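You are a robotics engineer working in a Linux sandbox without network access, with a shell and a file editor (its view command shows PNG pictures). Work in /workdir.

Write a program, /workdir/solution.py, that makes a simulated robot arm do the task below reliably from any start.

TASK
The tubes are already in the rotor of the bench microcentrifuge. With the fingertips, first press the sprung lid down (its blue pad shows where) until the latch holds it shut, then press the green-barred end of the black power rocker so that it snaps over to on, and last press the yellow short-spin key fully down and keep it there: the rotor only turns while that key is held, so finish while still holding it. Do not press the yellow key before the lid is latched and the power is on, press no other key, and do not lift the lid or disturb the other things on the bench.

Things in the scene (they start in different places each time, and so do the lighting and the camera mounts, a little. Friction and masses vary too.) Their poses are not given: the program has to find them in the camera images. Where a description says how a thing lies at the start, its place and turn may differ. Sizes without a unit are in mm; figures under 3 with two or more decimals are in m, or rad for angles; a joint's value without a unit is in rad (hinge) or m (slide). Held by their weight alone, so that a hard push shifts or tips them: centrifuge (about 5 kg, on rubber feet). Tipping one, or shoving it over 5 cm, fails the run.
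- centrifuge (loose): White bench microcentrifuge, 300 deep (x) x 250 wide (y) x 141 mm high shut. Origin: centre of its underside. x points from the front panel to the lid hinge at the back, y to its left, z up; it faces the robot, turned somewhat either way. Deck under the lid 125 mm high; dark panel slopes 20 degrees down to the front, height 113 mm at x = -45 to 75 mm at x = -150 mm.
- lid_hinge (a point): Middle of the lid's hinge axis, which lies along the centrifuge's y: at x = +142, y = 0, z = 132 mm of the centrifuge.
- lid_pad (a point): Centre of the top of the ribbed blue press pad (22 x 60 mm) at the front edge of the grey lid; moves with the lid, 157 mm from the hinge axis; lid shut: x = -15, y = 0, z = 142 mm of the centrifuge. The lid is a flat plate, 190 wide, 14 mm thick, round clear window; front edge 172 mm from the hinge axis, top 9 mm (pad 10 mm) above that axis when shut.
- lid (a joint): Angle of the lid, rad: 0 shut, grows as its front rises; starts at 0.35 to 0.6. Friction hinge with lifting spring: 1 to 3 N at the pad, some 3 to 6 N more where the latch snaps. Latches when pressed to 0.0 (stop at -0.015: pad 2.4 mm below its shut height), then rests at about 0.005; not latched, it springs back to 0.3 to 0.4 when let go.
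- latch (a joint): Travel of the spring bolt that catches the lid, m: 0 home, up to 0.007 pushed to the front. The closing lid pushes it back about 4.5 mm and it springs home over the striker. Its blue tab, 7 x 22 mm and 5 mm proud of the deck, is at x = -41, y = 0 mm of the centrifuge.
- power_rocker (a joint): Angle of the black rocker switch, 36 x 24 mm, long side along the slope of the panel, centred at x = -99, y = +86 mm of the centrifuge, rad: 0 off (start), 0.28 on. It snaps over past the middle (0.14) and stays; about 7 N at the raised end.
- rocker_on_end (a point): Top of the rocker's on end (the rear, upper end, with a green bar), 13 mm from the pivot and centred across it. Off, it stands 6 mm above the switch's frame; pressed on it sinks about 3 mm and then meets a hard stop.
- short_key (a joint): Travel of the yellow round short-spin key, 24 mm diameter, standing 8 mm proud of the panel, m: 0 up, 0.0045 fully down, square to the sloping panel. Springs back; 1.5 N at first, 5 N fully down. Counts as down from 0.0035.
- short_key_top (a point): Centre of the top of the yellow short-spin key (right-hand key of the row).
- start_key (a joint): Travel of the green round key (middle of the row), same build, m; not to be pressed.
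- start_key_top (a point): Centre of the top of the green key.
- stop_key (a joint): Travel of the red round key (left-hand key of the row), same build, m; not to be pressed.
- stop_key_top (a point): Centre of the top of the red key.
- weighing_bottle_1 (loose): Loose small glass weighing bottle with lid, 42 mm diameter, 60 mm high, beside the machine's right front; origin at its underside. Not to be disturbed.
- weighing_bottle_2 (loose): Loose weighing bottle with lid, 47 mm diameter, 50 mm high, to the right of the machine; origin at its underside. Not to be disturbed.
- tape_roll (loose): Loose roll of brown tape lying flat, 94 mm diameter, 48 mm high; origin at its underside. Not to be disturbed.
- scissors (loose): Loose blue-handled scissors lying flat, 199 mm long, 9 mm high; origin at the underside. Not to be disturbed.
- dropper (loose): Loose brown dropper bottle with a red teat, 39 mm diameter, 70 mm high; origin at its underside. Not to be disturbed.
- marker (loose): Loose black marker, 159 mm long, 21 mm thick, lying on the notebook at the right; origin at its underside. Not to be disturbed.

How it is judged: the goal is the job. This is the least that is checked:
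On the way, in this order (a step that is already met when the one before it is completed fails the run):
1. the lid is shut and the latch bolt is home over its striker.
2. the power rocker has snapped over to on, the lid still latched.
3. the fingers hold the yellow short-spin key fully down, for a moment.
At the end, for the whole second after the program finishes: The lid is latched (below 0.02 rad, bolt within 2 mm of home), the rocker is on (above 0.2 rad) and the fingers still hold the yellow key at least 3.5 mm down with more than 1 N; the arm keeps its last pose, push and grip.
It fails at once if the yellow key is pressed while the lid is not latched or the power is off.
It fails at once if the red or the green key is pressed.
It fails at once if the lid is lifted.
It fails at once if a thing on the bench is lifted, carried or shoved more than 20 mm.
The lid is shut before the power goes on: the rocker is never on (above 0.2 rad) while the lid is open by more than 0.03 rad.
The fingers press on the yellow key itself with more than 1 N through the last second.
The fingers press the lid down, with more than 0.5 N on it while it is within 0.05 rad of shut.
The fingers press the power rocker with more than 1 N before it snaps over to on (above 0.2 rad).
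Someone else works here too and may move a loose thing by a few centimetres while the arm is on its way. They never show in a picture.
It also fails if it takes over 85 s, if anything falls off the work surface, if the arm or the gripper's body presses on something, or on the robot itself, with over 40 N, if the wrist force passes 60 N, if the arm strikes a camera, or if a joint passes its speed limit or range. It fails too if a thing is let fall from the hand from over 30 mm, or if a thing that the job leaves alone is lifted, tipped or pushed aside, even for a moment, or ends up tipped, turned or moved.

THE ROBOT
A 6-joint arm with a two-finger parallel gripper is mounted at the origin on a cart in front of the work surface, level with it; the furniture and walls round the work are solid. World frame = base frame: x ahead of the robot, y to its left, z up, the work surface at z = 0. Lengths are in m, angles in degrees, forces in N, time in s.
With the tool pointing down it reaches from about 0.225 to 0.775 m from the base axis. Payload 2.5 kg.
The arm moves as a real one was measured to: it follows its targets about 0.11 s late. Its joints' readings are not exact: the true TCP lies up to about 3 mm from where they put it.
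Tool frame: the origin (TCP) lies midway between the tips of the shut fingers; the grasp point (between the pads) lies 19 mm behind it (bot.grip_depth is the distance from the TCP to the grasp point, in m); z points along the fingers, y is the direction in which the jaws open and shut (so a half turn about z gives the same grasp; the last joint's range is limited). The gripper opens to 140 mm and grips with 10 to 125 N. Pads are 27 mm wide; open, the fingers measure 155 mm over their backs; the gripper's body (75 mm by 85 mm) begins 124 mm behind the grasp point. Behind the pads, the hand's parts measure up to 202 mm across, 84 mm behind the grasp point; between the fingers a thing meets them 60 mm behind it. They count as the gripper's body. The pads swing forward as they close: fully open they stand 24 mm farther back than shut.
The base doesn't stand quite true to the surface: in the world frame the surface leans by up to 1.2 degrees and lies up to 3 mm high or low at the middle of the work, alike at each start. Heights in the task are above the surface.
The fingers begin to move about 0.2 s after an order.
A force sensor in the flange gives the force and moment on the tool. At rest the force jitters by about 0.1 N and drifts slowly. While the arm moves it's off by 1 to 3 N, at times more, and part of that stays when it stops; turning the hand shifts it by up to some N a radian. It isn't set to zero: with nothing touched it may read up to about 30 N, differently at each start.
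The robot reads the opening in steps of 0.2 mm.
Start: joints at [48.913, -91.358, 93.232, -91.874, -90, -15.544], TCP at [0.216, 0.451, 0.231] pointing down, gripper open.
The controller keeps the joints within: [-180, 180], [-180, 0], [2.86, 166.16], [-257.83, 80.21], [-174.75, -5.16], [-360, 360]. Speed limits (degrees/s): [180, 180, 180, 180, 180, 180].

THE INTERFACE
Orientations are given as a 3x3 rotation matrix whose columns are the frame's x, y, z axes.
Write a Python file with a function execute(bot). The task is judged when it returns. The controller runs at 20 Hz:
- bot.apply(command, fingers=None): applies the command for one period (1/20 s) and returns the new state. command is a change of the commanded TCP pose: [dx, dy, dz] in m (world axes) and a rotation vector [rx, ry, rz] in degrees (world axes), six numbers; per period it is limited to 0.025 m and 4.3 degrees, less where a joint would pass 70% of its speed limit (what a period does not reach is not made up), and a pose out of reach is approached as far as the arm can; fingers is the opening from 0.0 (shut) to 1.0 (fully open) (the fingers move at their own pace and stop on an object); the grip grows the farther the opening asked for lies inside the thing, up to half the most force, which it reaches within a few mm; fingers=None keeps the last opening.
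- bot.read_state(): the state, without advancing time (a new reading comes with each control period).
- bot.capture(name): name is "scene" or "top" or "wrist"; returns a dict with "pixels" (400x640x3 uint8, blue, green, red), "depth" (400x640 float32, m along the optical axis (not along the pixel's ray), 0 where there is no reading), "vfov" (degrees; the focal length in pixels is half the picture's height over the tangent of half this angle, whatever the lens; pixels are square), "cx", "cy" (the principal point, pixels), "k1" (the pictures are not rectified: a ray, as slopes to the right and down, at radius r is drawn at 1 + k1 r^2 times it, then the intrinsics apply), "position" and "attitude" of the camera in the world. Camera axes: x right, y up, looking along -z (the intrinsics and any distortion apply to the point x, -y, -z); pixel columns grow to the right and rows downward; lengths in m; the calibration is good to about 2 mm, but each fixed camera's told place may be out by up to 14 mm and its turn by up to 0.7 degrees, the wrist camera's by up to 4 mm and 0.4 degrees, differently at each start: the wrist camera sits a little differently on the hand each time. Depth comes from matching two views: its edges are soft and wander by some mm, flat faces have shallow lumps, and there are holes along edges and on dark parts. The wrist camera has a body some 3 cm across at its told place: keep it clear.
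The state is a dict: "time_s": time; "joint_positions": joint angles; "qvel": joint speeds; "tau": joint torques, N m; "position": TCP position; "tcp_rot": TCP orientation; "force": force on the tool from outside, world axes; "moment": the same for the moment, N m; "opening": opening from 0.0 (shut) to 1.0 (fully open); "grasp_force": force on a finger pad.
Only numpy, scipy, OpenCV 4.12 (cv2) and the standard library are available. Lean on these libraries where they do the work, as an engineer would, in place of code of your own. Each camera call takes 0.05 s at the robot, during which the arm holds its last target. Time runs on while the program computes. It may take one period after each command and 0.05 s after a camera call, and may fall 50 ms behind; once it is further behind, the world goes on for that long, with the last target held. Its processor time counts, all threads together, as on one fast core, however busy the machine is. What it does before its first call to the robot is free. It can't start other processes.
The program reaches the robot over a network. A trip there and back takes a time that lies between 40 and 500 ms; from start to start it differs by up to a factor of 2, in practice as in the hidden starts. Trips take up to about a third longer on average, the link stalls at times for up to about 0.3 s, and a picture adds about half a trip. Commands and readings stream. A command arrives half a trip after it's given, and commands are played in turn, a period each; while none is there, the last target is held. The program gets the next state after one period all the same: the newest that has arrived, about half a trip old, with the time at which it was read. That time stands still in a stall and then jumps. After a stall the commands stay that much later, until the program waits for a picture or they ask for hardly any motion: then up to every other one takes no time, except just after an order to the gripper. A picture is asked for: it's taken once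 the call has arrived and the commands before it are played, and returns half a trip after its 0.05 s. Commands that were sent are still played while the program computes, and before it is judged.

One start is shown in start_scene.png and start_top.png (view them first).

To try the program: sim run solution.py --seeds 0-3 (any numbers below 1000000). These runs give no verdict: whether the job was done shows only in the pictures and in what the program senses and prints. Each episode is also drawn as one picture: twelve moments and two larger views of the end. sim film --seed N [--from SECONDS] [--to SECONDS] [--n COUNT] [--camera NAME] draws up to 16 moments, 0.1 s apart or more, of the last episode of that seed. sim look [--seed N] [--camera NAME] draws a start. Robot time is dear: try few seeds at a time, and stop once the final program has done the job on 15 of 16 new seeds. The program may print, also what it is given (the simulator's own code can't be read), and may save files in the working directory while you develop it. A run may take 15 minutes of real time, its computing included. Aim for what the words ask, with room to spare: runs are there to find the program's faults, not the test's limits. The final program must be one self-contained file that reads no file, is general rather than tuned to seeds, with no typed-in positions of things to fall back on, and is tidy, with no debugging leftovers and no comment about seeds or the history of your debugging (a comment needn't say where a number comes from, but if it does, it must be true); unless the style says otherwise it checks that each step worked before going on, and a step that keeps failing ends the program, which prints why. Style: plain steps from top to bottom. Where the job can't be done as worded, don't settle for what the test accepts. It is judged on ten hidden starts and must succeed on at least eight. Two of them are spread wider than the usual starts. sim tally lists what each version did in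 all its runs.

View /workdir/start_scene.png

View /workdir/start_top.png

```bash
cd /workdir; ls -la; sim --help; sim run --help; sim look --help; sim film --help; nproc; python3 -V
```

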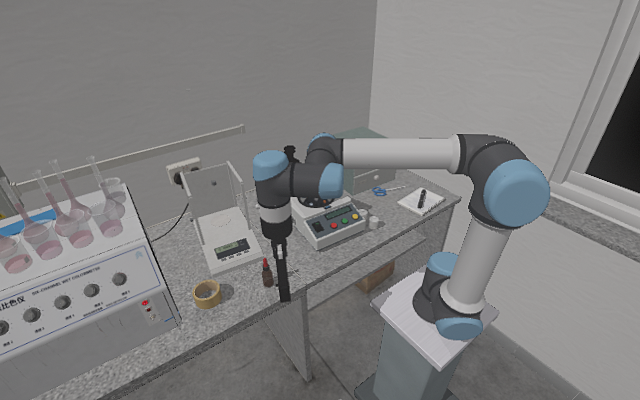

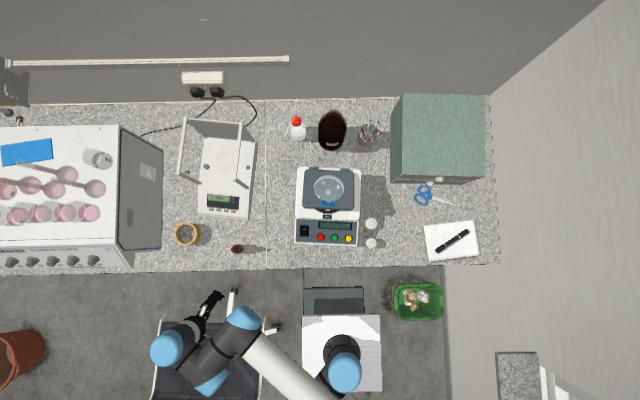

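```text
total 668
drwxr-xr-x  3 agent agent   4096 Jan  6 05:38 .
drwxr-xr-x 23 root  root    4096 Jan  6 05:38 ..
drwxr-xr-x  2 agent agent   4096 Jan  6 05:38 pics
-rw-r--r--  1 agent agent 332754 Jan  1  1970 start_scene.png
-rw-r--r--  1 agent agent 335674 Jan  1  1970 start_top.png
usage: sim [-h] {run,look,film,tally} ...

positional arguments:
  {run,look,film,tally}

options:
  -h, --help            show this help message and exit
usage: sim run [-h] [--seeds SEEDS] [--film] program

positional arguments:
  program

options:
  -h, --help     show this help message and exit
  --seeds SEEDS
  --film
usage: sim look [-h] [--seed SEED] [--camera CAMERA]

options:
  -h, --help       show this help message and exit
  --seed SEED
  --camera CAMERA
usage: sim film [-h] [--seed SEED] [--from START] [--to STOP] [--n N]
                [--camera CAMERA]

options:
  -h, --help       show this help message and exit
  --seed SEED
  --from START
  --to STOP
  --n N
  --camera CAMERA
4
Python 3.13.15
```

```bash
cd /workdir; sim look --seed 0 --camera wrist; sim look --seed 1 --camera top; sim look --seed 2 --camera top; sim look --seed 3; ls pics; sim tally; python3 -c "import cv2,scipy,numpy;print(cv2.__version__,scipy.__version__,numpy.__version__); import matplotlib"
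```

```text
picture: /workdir/pics/look_1.png
picture: /workdir/pics/look_2.png
picture: /workdir/pics/look_3.png
picture: /workdir/pics/look_4.png
look_1.png
look_2.png
look_3.png
look_4.png
no runs yet
4.12.0 1.16.1 2.3.5
Traceback (most recent call last):
  File "<string>", line 1, in <module>
    import cv2,scipy,numpy;print(cv2.__version__,scipy.__version__,numpy.__version__); import matplotlib
                                                                                       ^^^^^^^^^^^^^^^^^
ModuleNotFoundError: No module named 'matplotlib'
```

View /workdir/pics/look_1.png

View /workdir/pics/look_2.png

View /workdir/pics/look_3.png

View /workdir/pics/look_4.png

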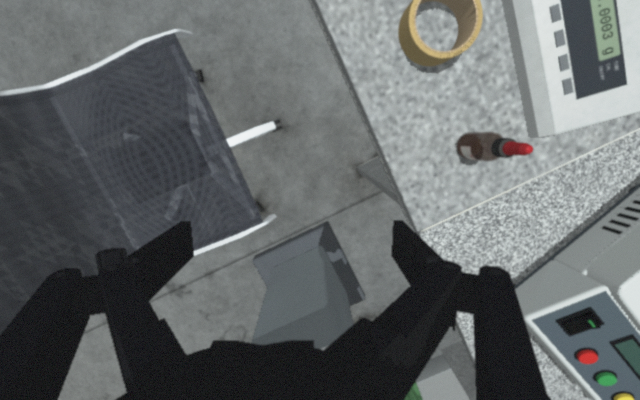

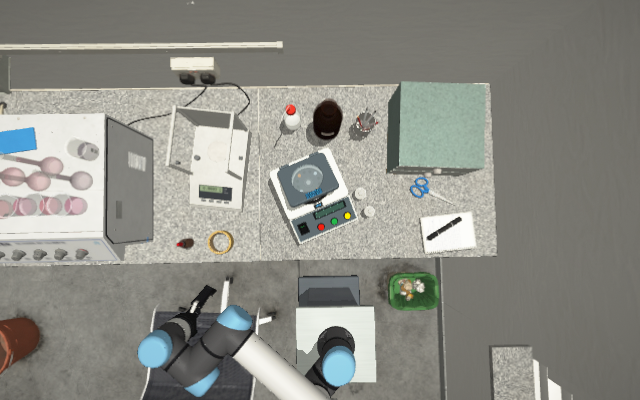

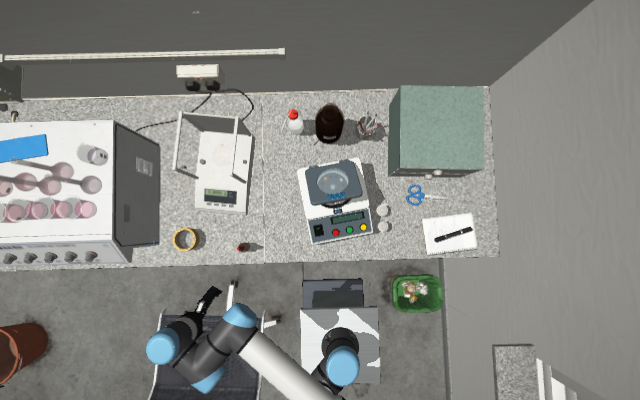

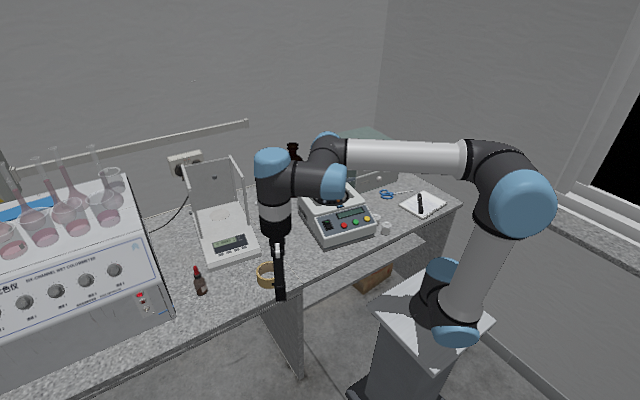

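```bash
cd /workdir; mkdir -p dev; cat > dev/probe0.py <<'E'
import pickle, numpy as np
def execute(bot):
    np.set_printoptions(precision=4, suppress=True)
    s=bot.read_state(); print(s, bot.grip_depth)
    d={'s':s}
    for n in ('top','scene','wrist'):
        d[n]=c=bot.capture(n); print(n,{k:v for k,v in c.items() if k not in('pixels','depth')}, bot.read_state()['time_s'])
    for i in range(40):
        s=bot.apply([0,0,0.003,0,0,0] if i<20 else [0]*6,0.0); print(round(s['time_s'],3),s['position'],s['opening'],s['force'])
    d['w2']=bot.capture('wrist'); d['s2']=bot.read_state()
    pickle.dump(d,open('/workdir/dev/p0.pkl','wb'))
E
sim run dev/probe0.py --seeds 1
```

```text
seed 1: ran (6.44 s)
  peaks (forces smoothed over 0.04 s; joint_speed as a share of its limit): {'wrist_N': 0.6, 'joint_speed': 0.05}
  printed:
    {'time_s': 0.0, 'joint_positions': array([ 48.9136, -91.3581,  93.2317, -91.8738, -90.0002, -15.5441]), 'qvel': array([ 0.005 ,  0.0098, -0.0386, -0.03  ,  0.0574,  0.0594]), 'tau': array([ -0.3976, -22.3569, -23.6845,  -2.6793,   0.0085,   0.037 ]), 'position': array([0.2156, 0.4511, 0.2312]), 'tcp_rot': array([[ 0.4312,  0.9023,  0.    ],
           [ 0.9023, -0.4312,  0.    ],
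           [ 0.    ,  0.    , -1.    ]]), 'force': array([ 1.2363, -9.2193, -4.0086]), 'moment': array([-0.0905,  0.043 , -0.1169]), 'grasp_force': 0.0, 'opening': 0.9995571428571428} 0.0188
    top {'vfov': 58.53343854411996, 'cx': 317.49315209784675, 'cy': 203.15204120112594, 'k1': 0.012839575663360775, 'position': array([0.5174, 0.0708, 1.4544]), 'attitude': array([[-0.0191,  0.9994, -0.0294],
           [-0.9998, -0.0193, -0.0063],
           [-0.0069,  0.0293,  0.9995]])} 0.5167
    scene {'vfov': 64.01771922562587, 'cx': 317.1367499552601, 'cy': 198.73422444435724, 'k1': -0.04687666238117398, 'position': array([-0.3037,  0.7086,  0.9158]), 'attitude': array([[-0.5658,  0.4728, -0.6755],
           [-0.8245, -0.3306,  0.4592],
           [-0.0062,  0.8168,  0.5769]])} 1.3333
    wrist {'vfov': 67.67877904382223, 'cx': 315.94563410413843, 'cy': 197.67827530785405, 'k1': -0.019972833518878325, 'position': array([0.2629, 0.5057, 0.4553]), 'attitude': array([[ 0.9027,  0.4208,  0.0894],
           [-0.4302,  0.8832,  0.1869],
           [-0.0003, -0.2072,  0.9783]])} 2.1
    2.1 [0.2156 0.4511 0.2312] 0.9995571428571428 [ 1.3271 -9.1822 -3.3278]
    2.1 [0.2156 0.4511 0.2312] 0.9995571428571428 [ 1.3271 -9.1822 -3.3278]
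    2.108 [0.2156 0.4511 0.2312] 0.9995571428571428 [ 1.1334 -8.8547 -4.1927]
    2.158 [0.2156 0.4511 0.2312] 0.9995571428571428 [ 1.1343 -9.5045 -4.0487]
    2.208 [0.2156 0.4511 0.2312] 0.9995571428571428 [ 1.2914 -9.3538 -3.9033]
    2.258 [0.2156 0.4511 0.2312] 0.9995571428571428 [ 1.035  -9.1408 -3.6547]
    2.458 [0.2156 0.4511 0.2312] 0.9995571428571428 [ 1.0189 -9.1566 -3.9906]
    2.483 [0.2156 0.4512 0.2312] 0.9995571428571428 [ 1.0466 -8.9118 -4.2488]
    2.525 [0.2156 0.4511 0.2312] 0.9995571428571428 [ 1.4255 -9.2631 -4.1432]
    2.575 [0.2156 0.4512 0.2312] 0.9995571428571428 [ 1.2168 -9.2062 -3.9047]
    2.625 [0.2156 0.4512 0.2312] 0.9995571428571428 [ 1.0204 -9.0352 -4.2079]
    2.708 [0.2155 0.451  0.2325] 0.9995571428571428 [ 1.2154 -9.0355 -4.4465]
    2.758 [0.2155 0.4511 0.2348] 0.9995571428571428 [ 1.1736 -9.0955 -4.2264]
    2.808 [0.2156 0.4511 0.2376] 0.9936285714285714 [ 1.5996 -8.4756 -3.9984]
    2.858 [0.2156 0.4511 0.2405] 0.9141857142857142 [ 1.5677 -8.6411 -5.201 ]
    2.867 [0.2156 0.4511 0.241 ] 0.8999571428571428 [ 1.3632 -8.4066 -4.3955]
    2.867 [0.2156 0.4511 0.241 ] 0.8999571428571428 [ 1.3632 -8.4066 -4.3955]
    2.908 [0.2156 0.4511 0.2434] 0.8252571428571428 [ 0.9471 -8.9771 -4.7034]
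    2.958 [0.2156 0.4512 0.2464] 0.7363285714285713 [ 0.612  -9.0231 -4.17  ]
    3.008 [0.2156 0.4512 0.2494] 0.6473999999999999 [ 0.9192 -8.6082 -4.2139]
    3.167 [0.2156 0.4512 0.2589] 0.3640142857142857 [ 1.3488 -8.9314 -4.4412]
    3.217 [0.2156 0.4512 0.2619] 0.27508571428571427 [ 1.9056 -8.5792 -4.1821]
    3.258 [0.2156 0.4512 0.2644] 0.20038571428571425 [ 2.0913 -8.7518 -4.6362]
    3.308 [0.2156 0.4512 0.2674] 0.11145714285714285 [ 0.9755 -8.4225 -4.5218]
    3.358 [0.2156 0.4512 0.2704] 0.02134285714285714 [ 0.5908 -8.3891 -4.3887]
    3.408 [0.2156 0.4512 0.2734] 0.0011857142857142856 [ 1.7702 -9.023  -3.7262]
    3.433 [0.2156 0.4512 0.2749] 0.0 [ 1.5401 -8.6637 -3.9817]
    3.467 [0.2156 0.4512 0.2769] 0.0 [ 1.7248 -8.8955 -3.9491]
    3.517 [0.2156 0.4512 0.2799] 0.0 [ 1.3866 -8.1368 -4.6066]
    3.567 [0.2156 0.4512 0.2829] 0.0 [ 1.4428 -8.8042 -5.0054]
    3.617 [0.2156 0.4512 0.2857] 0.0 [ 1.9858 -8.882  -4.7843]
    3.708 [0.2157 0.4512 0.2898] 0.0 [ 1.6626 -8.466  -4.6098]
    3.758 [0.2157 0.4512 0.2907] 0.0 [ 1.4226 -8.4387 -5.1319]
    3.808 [0.2156 0.4512 0.291 ] 0.0 [ 0.9711 -8.0571 -5.1766]
    3.842 [0.2156 0.4512 0.2911] 0.0 [ 1.2563 -8.2333 -4.9679]
    3.892 [0.2156 0.4512 0.2912] 0.0 [ 1.4468 -8.2512 -4.9431]
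    3.942 [0.2156 0.4512 0.2912] 0.0 [ 1.4202 -8.0987 -4.9409]
    3.992 [0.2156 0.4511 0.2912] 0.0 [ 1.2483 -8.1391 -4.8655]
    4.058 [0.2156 0.4511 0.2912] 0.0 [ 1.4836 -7.9023 -4.891 ]
    4.108 [0.2156 0.4511 0.2912] 0.0 [ 1.7152 -7.9596 -4.939 ]
seed 1 drawn, picture: /workdir/pics/film_1_1.png
1 run
```

```bash
cd /workdir; cat > dev/v0.py <<'E'
import pickle,cv2,numpy as np
d=pickle.load(open('dev/p0.pkl','rb'))
def dv(z,a,b): 
    im=cv2.applyColorMap(np.clip((z-a)/(b-a)*255,0,255).astype('uint8'),cv2.COLORMAP_TURBO); im[z==0]=0; return im
t=d['top']; c=lambda im: cv2.resize(im[130:255,220:420],(640,400),interpolation=cv2.INTER_NEAREST)
cv2.imwrite('dev/a.png',np.vstack([np.hstack([d['w2']['pixels'],dv(d['w2']['depth'],0.1,0.6)]),np.hstack([c(t['pixels']),c(dv(t['depth'],1.2,1.5))])]))
E
python3 dev/v0.py
```

View /workdir/dev/a.png

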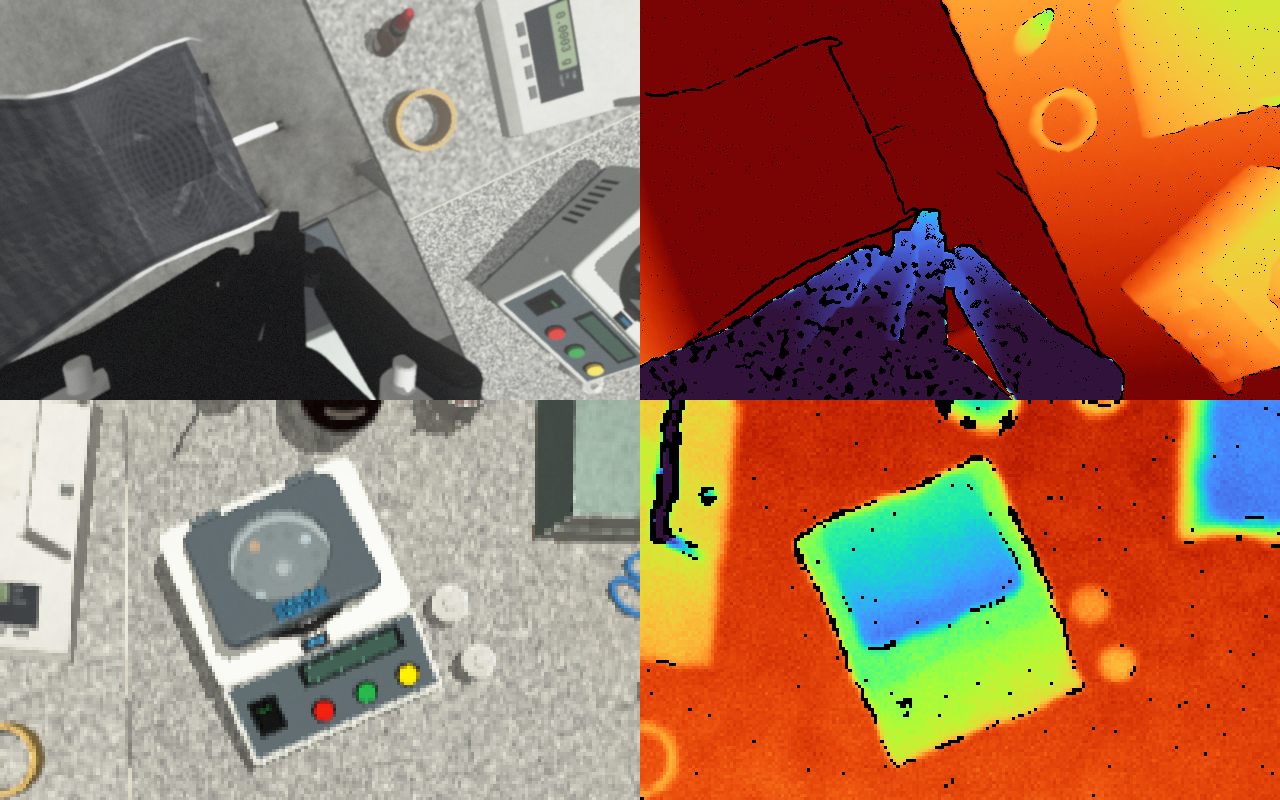

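```bash
cd /workdir; cat > dev/lib.py <<'E'
import itertools, cv2, numpy as np
from scipy.spatial.transform import Rotation as Rot
HUES={'red':(0,8),'yellow':(27,8),'green':(68,14),'blue':(102,12)}
def rays(c,uv):
    f=200/np.tan(np.radians(c['vfov'])/2)
    K=np.array([[f,0,c['cx']],[0,f,c['cy']],[0,0,1]])
    xy=cv2.undistortPoints(np.asarray(uv,float).reshape(-1,1,2),K,np.array([c['k1'],0,0,0])).reshape(-1,2)
    return np.c_[xy[:,0],-xy[:,1],-np.ones(len(xy))]@np.asarray(c['attitude']).T
def pts(c,mask):
    v,u=np.nonzero(mask&(c['depth']>0))
    if not len(u): return np.zeros((0,3))
    return c['position']+rays(c,np.c_[u,v])*c['depth'][v,u,None]
def cmask(c,col):
    h,s,v=cv2.split(cv2.cvtColor(c['pixels'],cv2.COLOR_BGR2HSV)); h0,w=HUES[col]
    return (abs((h.astype(int)-h0+90)%180-90)<=w)&(s>90)&(v>60)
def blobs(c,col,amin=8):
    n,l,st,ce=cv2.connectedComponentsWithStats(cmask(c,col).astype('uint8')); o=[]
    for i in range(1,n):
        if st[i,4]<amin: continue
        p=pts(c,l==i)
        if len(p)>3: o.append((np.median(p,0),st[i,4],ce[i]))
    return o
def keys(c):
    best=None
    for r,g,y in itertools.product(*[[b[0] for b in blobs(c,k)] for k in('red','green','yellow')]):
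        e=np.linalg.norm((r+y)/2-g)+abs(np.linalg.norm(r-y)-.12)
        if best is None or e<best[0]: best=(e,r,g,y)
    return best
def tool(yaw,tilt):
    return (Rot.from_euler('z',yaw)*Rot.from_euler('y',-tilt,degrees=True)).as_matrix()@np.diag([1,-1,-1])
class Arm:
    def __init__(s,bot):
        s.bot=bot; s.s=bot.read_state(); s.p=s.s['position'].copy(); s.R=s.s['tcp_rot'].copy(); s.log=[]
    def step(s,p=None,R=None):
        p=s.p if p is None else p; R=s.R if R is None else R
        s.s=s.bot.apply(np.r_[p-s.p,Rot.from_matrix(R@s.R.T).as_rotvec(degrees=True)],0.0); s.p,s.R=p.copy(),R
        s.log.append((s.p,s.s))
    def move(s,p,R=None,v=.25):
        R=s.R if R is None else R; p0,R0=s.p,s.R; rv=Rot.from_matrix(R@R0.T).as_rotvec()
        n=int(max(np.linalg.norm(p-p0)/v,np.linalg.norm(rv)/1.0,.3)*30)+1
        for i in range(1,n+1):
            t=i/n; t=t*t*(3-2*t); s.step(p0+t*(p-p0),Rot.from_rotvec(rv*t).as_matrix()@R0)
    def wait(s,n):
        for _ in range(n): s.step()
E
cat > dev/probe1.py <<'E'
import pickle,sys
exec(open('/workdir/dev/lib.py').read())
def execute(bot):
    np.set_printoptions(precision=4, suppress=True)
    a=Arm(bot); top=bot.capture('top'); e,r,g,y=keys(top); print(e,r,g,y)
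    Y=r-y; yaw=np.arctan2(Y[1],Y[0])-np.pi/2; M=Rot.from_euler('z',yaw).as_matrix(); print(np.degrees(yaw))
    D={'top':top,'w':[]}
    a.move(a.p+[0,0,.08])
    for off,tilt in [((-.03,.03,.2),0),((-.05,.03,.2),20),((-.07,.03,.10),20),((-.07,.03,.05),20),((-.04,.11,.05),20),((-.05,-.05,.05),20),((-.05,.03,.08),0)]:
        a.move(g+M@off,tool(yaw,tilt)); a.wait(16); c=bot.capture('wrist'); a.wait(2); D['w'].append((c,a.s)); print(a.p,a.s['position'],a.s['joint_positions'],a.s['force'],keys(c))
    D['log']=a.log
    pickle.dump(D,open('/workdir/dev/p1_%d.pkl'%round(np.degrees(yaw)),'wb'))
E
sim run dev/probe1.py --seeds 1-2; ls dev
```

```text
seed 1: ran (21.37 s)
  peaks (forces smoothed over 0.04 s; joint_speed as a share of its limit): {'wrist_N': 2.03, 'joint_speed': 0.31}
  printed:
    0.011375669109687596 [0.4665 0.0677 0.0916] [0.4882 0.0178 0.0896] [ 0.51   -0.0326  0.089 ]
    23.40335259485136
    [0.4488 0.0334 0.2896] [0.4488 0.0334 0.2896] [-13.0648 -98.0102  90.7435 -82.7328 -90.0002 -36.469 ] [ -3.5124 -10.0282  -3.7366] (np.float64(0.011394623159878513), array([0.4761, 0.0519, 0.0964]), array([0.497 , 0.0016, 0.096 ]), array([ 0.5183, -0.0486,  0.0949]))
    [0.4304 0.0255 0.2896] [0.4304 0.0255 0.2896] [ -28.2631 -116.915   109.7762  -95.5817  -74.4375  -49.9209] [ -4.032  -10.6889  -5.0372] (np.float64(0.011036392128016938), array([0.4748, 0.0511, 0.0957]), array([0.4959, 0.0007, 0.0956]), array([ 0.5169, -0.0496,  0.0952]))
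    [0.4121 0.0175 0.1896] [0.4121 0.0175 0.1896] [ -31.4939 -120.1396  125.7514 -107.4316  -73.7507  -53.2026] [ -4.6574 -10.6239  -5.218 ] (np.float64(0.01095636209337133), array([0.4747, 0.0512, 0.0956]), array([0.4957, 0.0009, 0.0953]), array([ 0.5169, -0.0495,  0.0949]))
    [0.4121 0.0175 0.1396] [0.4121 0.0175 0.1396] [ -31.4939 -118.6731  132.4976 -115.6458  -73.7514  -53.2039] [ -3.8839 -10.9432  -5.1295] (np.float64(0.010856350846768779), array([0.4748, 0.0514, 0.0956]), array([0.4958, 0.001 , 0.0953]), array([ 0.517 , -0.0495,  0.0946]))
    [0.4078 0.1029 0.1396] [0.4078 0.1029 0.1396] [ -15.4479 -118.1499  133.278  -120.953   -77.6106  -37.1229] [ -4.5544 -10.68    -5.6296] (np.float64(0.011762498430608616), array([0.4759, 0.0522, 0.0961]), array([0.4968, 0.002 , 0.0959]), array([ 0.5181, -0.0479,  0.0952]))
    [ 0.4622 -0.048   0.1396] [ 0.4622 -0.0479  0.1396] [ -36.3927 -107.6895  126.0106 -118.6965  -72.8074  -58.2231] [ -5.2679 -10.4079  -5.4438] (np.float64(0.011658277735555967), array([0.4749, 0.0499, 0.0954]), array([ 0.4956, -0.    ,  0.0949]), array([ 0.5168, -0.0504,  0.0943]))
    [0.4304 0.0255 0.1696] [0.4304 0.0255 0.1696] [ -14.7191 -100.3382  110.2781  -99.9387  -90.0002  -38.1225] [ -2.509  -10.7179  -4.11  ] (np.float64(0.011475041940881711), array([0.4764, 0.052 , 0.0963]), array([0.4975, 0.0017, 0.0959]), array([ 0.5185, -0.0483,  0.095 ]))
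seed 2: ran (20.01 s)
  peaks (forces smoothed over 0.04 s; joint_speed as a share of its limit): {'wrist_N': 2.89, 'joint_speed': 0.32}
  printed:
    0.013661162875180792 [0.4731 0.0115 0.104 ] [ 0.4813 -0.0425  0.1077] [ 0.4896 -0.0967  0.1051]
    8.670508352146898
    [ 0.4471 -0.0173  0.3077] [ 0.4471 -0.0173  0.3077] [-19.6447 -98.0067  88.0613 -80.0548 -89.9995 -28.3147] [ -2.2425  -4.2972 -12.8847] (np.float64(0.010454499344796683), array([0.4605, 0.0036, 0.0917]), array([ 0.4696, -0.0508,  0.0914]), array([ 0.4791, -0.1047,  0.0912]))
    [ 0.4273 -0.0203  0.3077] [ 0.4273 -0.0203  0.3077] [ -32.2914 -117.9986  108.2966  -95.6677  -77.044   -39.2054] [ -2.1665  -4.5728 -13.5848] (np.float64(0.012794069146861303), array([0.4633, 0.003 , 0.0932]), array([ 0.4695, -0.0513,  0.0902]), array([ 0.4791, -0.1053,  0.0903]))
    [ 0.4076 -0.0234  0.2077] [ 0.4076 -0.0234  0.2077] [ -35.1241 -122.1947  124.7166 -107.2419  -76.3077  -42.0175] [ -1.9934  -5.2423 -13.5887] (np.float64(0.010635074536599343), array([0.4601, 0.0036, 0.0916]), array([ 0.4691, -0.0505,  0.0914]), array([ 0.4787, -0.1044,  0.0914]))
    [ 0.4076 -0.0234  0.1577] [ 0.4076 -0.0234  0.1577] [ -35.1241 -121.228   131.6643 -115.1583  -76.3077  -42.0168] [ -2.5299  -6.0026 -13.5889] (np.float64(0.010321492631606687), array([0.4599, 0.0038, 0.0921]), array([ 0.4693, -0.0504,  0.0917]), array([ 0.4787, -0.1044,  0.0914]))
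    [0.4252 0.0603 0.1577] [0.4252 0.0603 0.1577] [ -17.613  -117.2842  130.6956 -121.4852  -81.2883  -24.8955] [ -3.0384  -5.1905 -13.4011] (np.float64(0.011110392512326145), array([0.4608, 0.0041, 0.0922]), array([ 0.4699, -0.05  ,  0.0923]), array([ 0.4796, -0.1036,  0.0918]))
    [ 0.4394 -0.0994  0.1577] [ 0.4394 -0.0994  0.1577] [ -42.8735 -112.2081  126.6445 -117.1914  -74.4643  -49.7971] [ -2.2489  -4.0884 -12.6132] (np.float64(0.010393194516332811), array([0.46  , 0.0036, 0.0915]), array([ 0.4691, -0.0505,  0.091 ]), array([ 0.4785, -0.1049,  0.0911]))
    [ 0.4273 -0.0203  0.1877] [ 0.4273 -0.0203  0.1877] [ -20.9785 -101.2224  108.3028  -97.0806  -90.0002  -29.6478] [ -1.9319  -5.2589 -13.9642] (np.float64(0.010637809166020291), array([0.4606, 0.004 , 0.0926]), array([ 0.4699, -0.0501,  0.0927]), array([ 0.4795, -0.1041,  0.0922]))
seed 1 drawn, picture: /workdir/pics/film_3_1.png
seed 2 drawn, picture: /workdir/pics/film_3_2.png
2 run
a.png
lib.py
p0.pkl
p1_23.pkl
p1_9.pkl
probe0.py
probe1.py
v0.py
```

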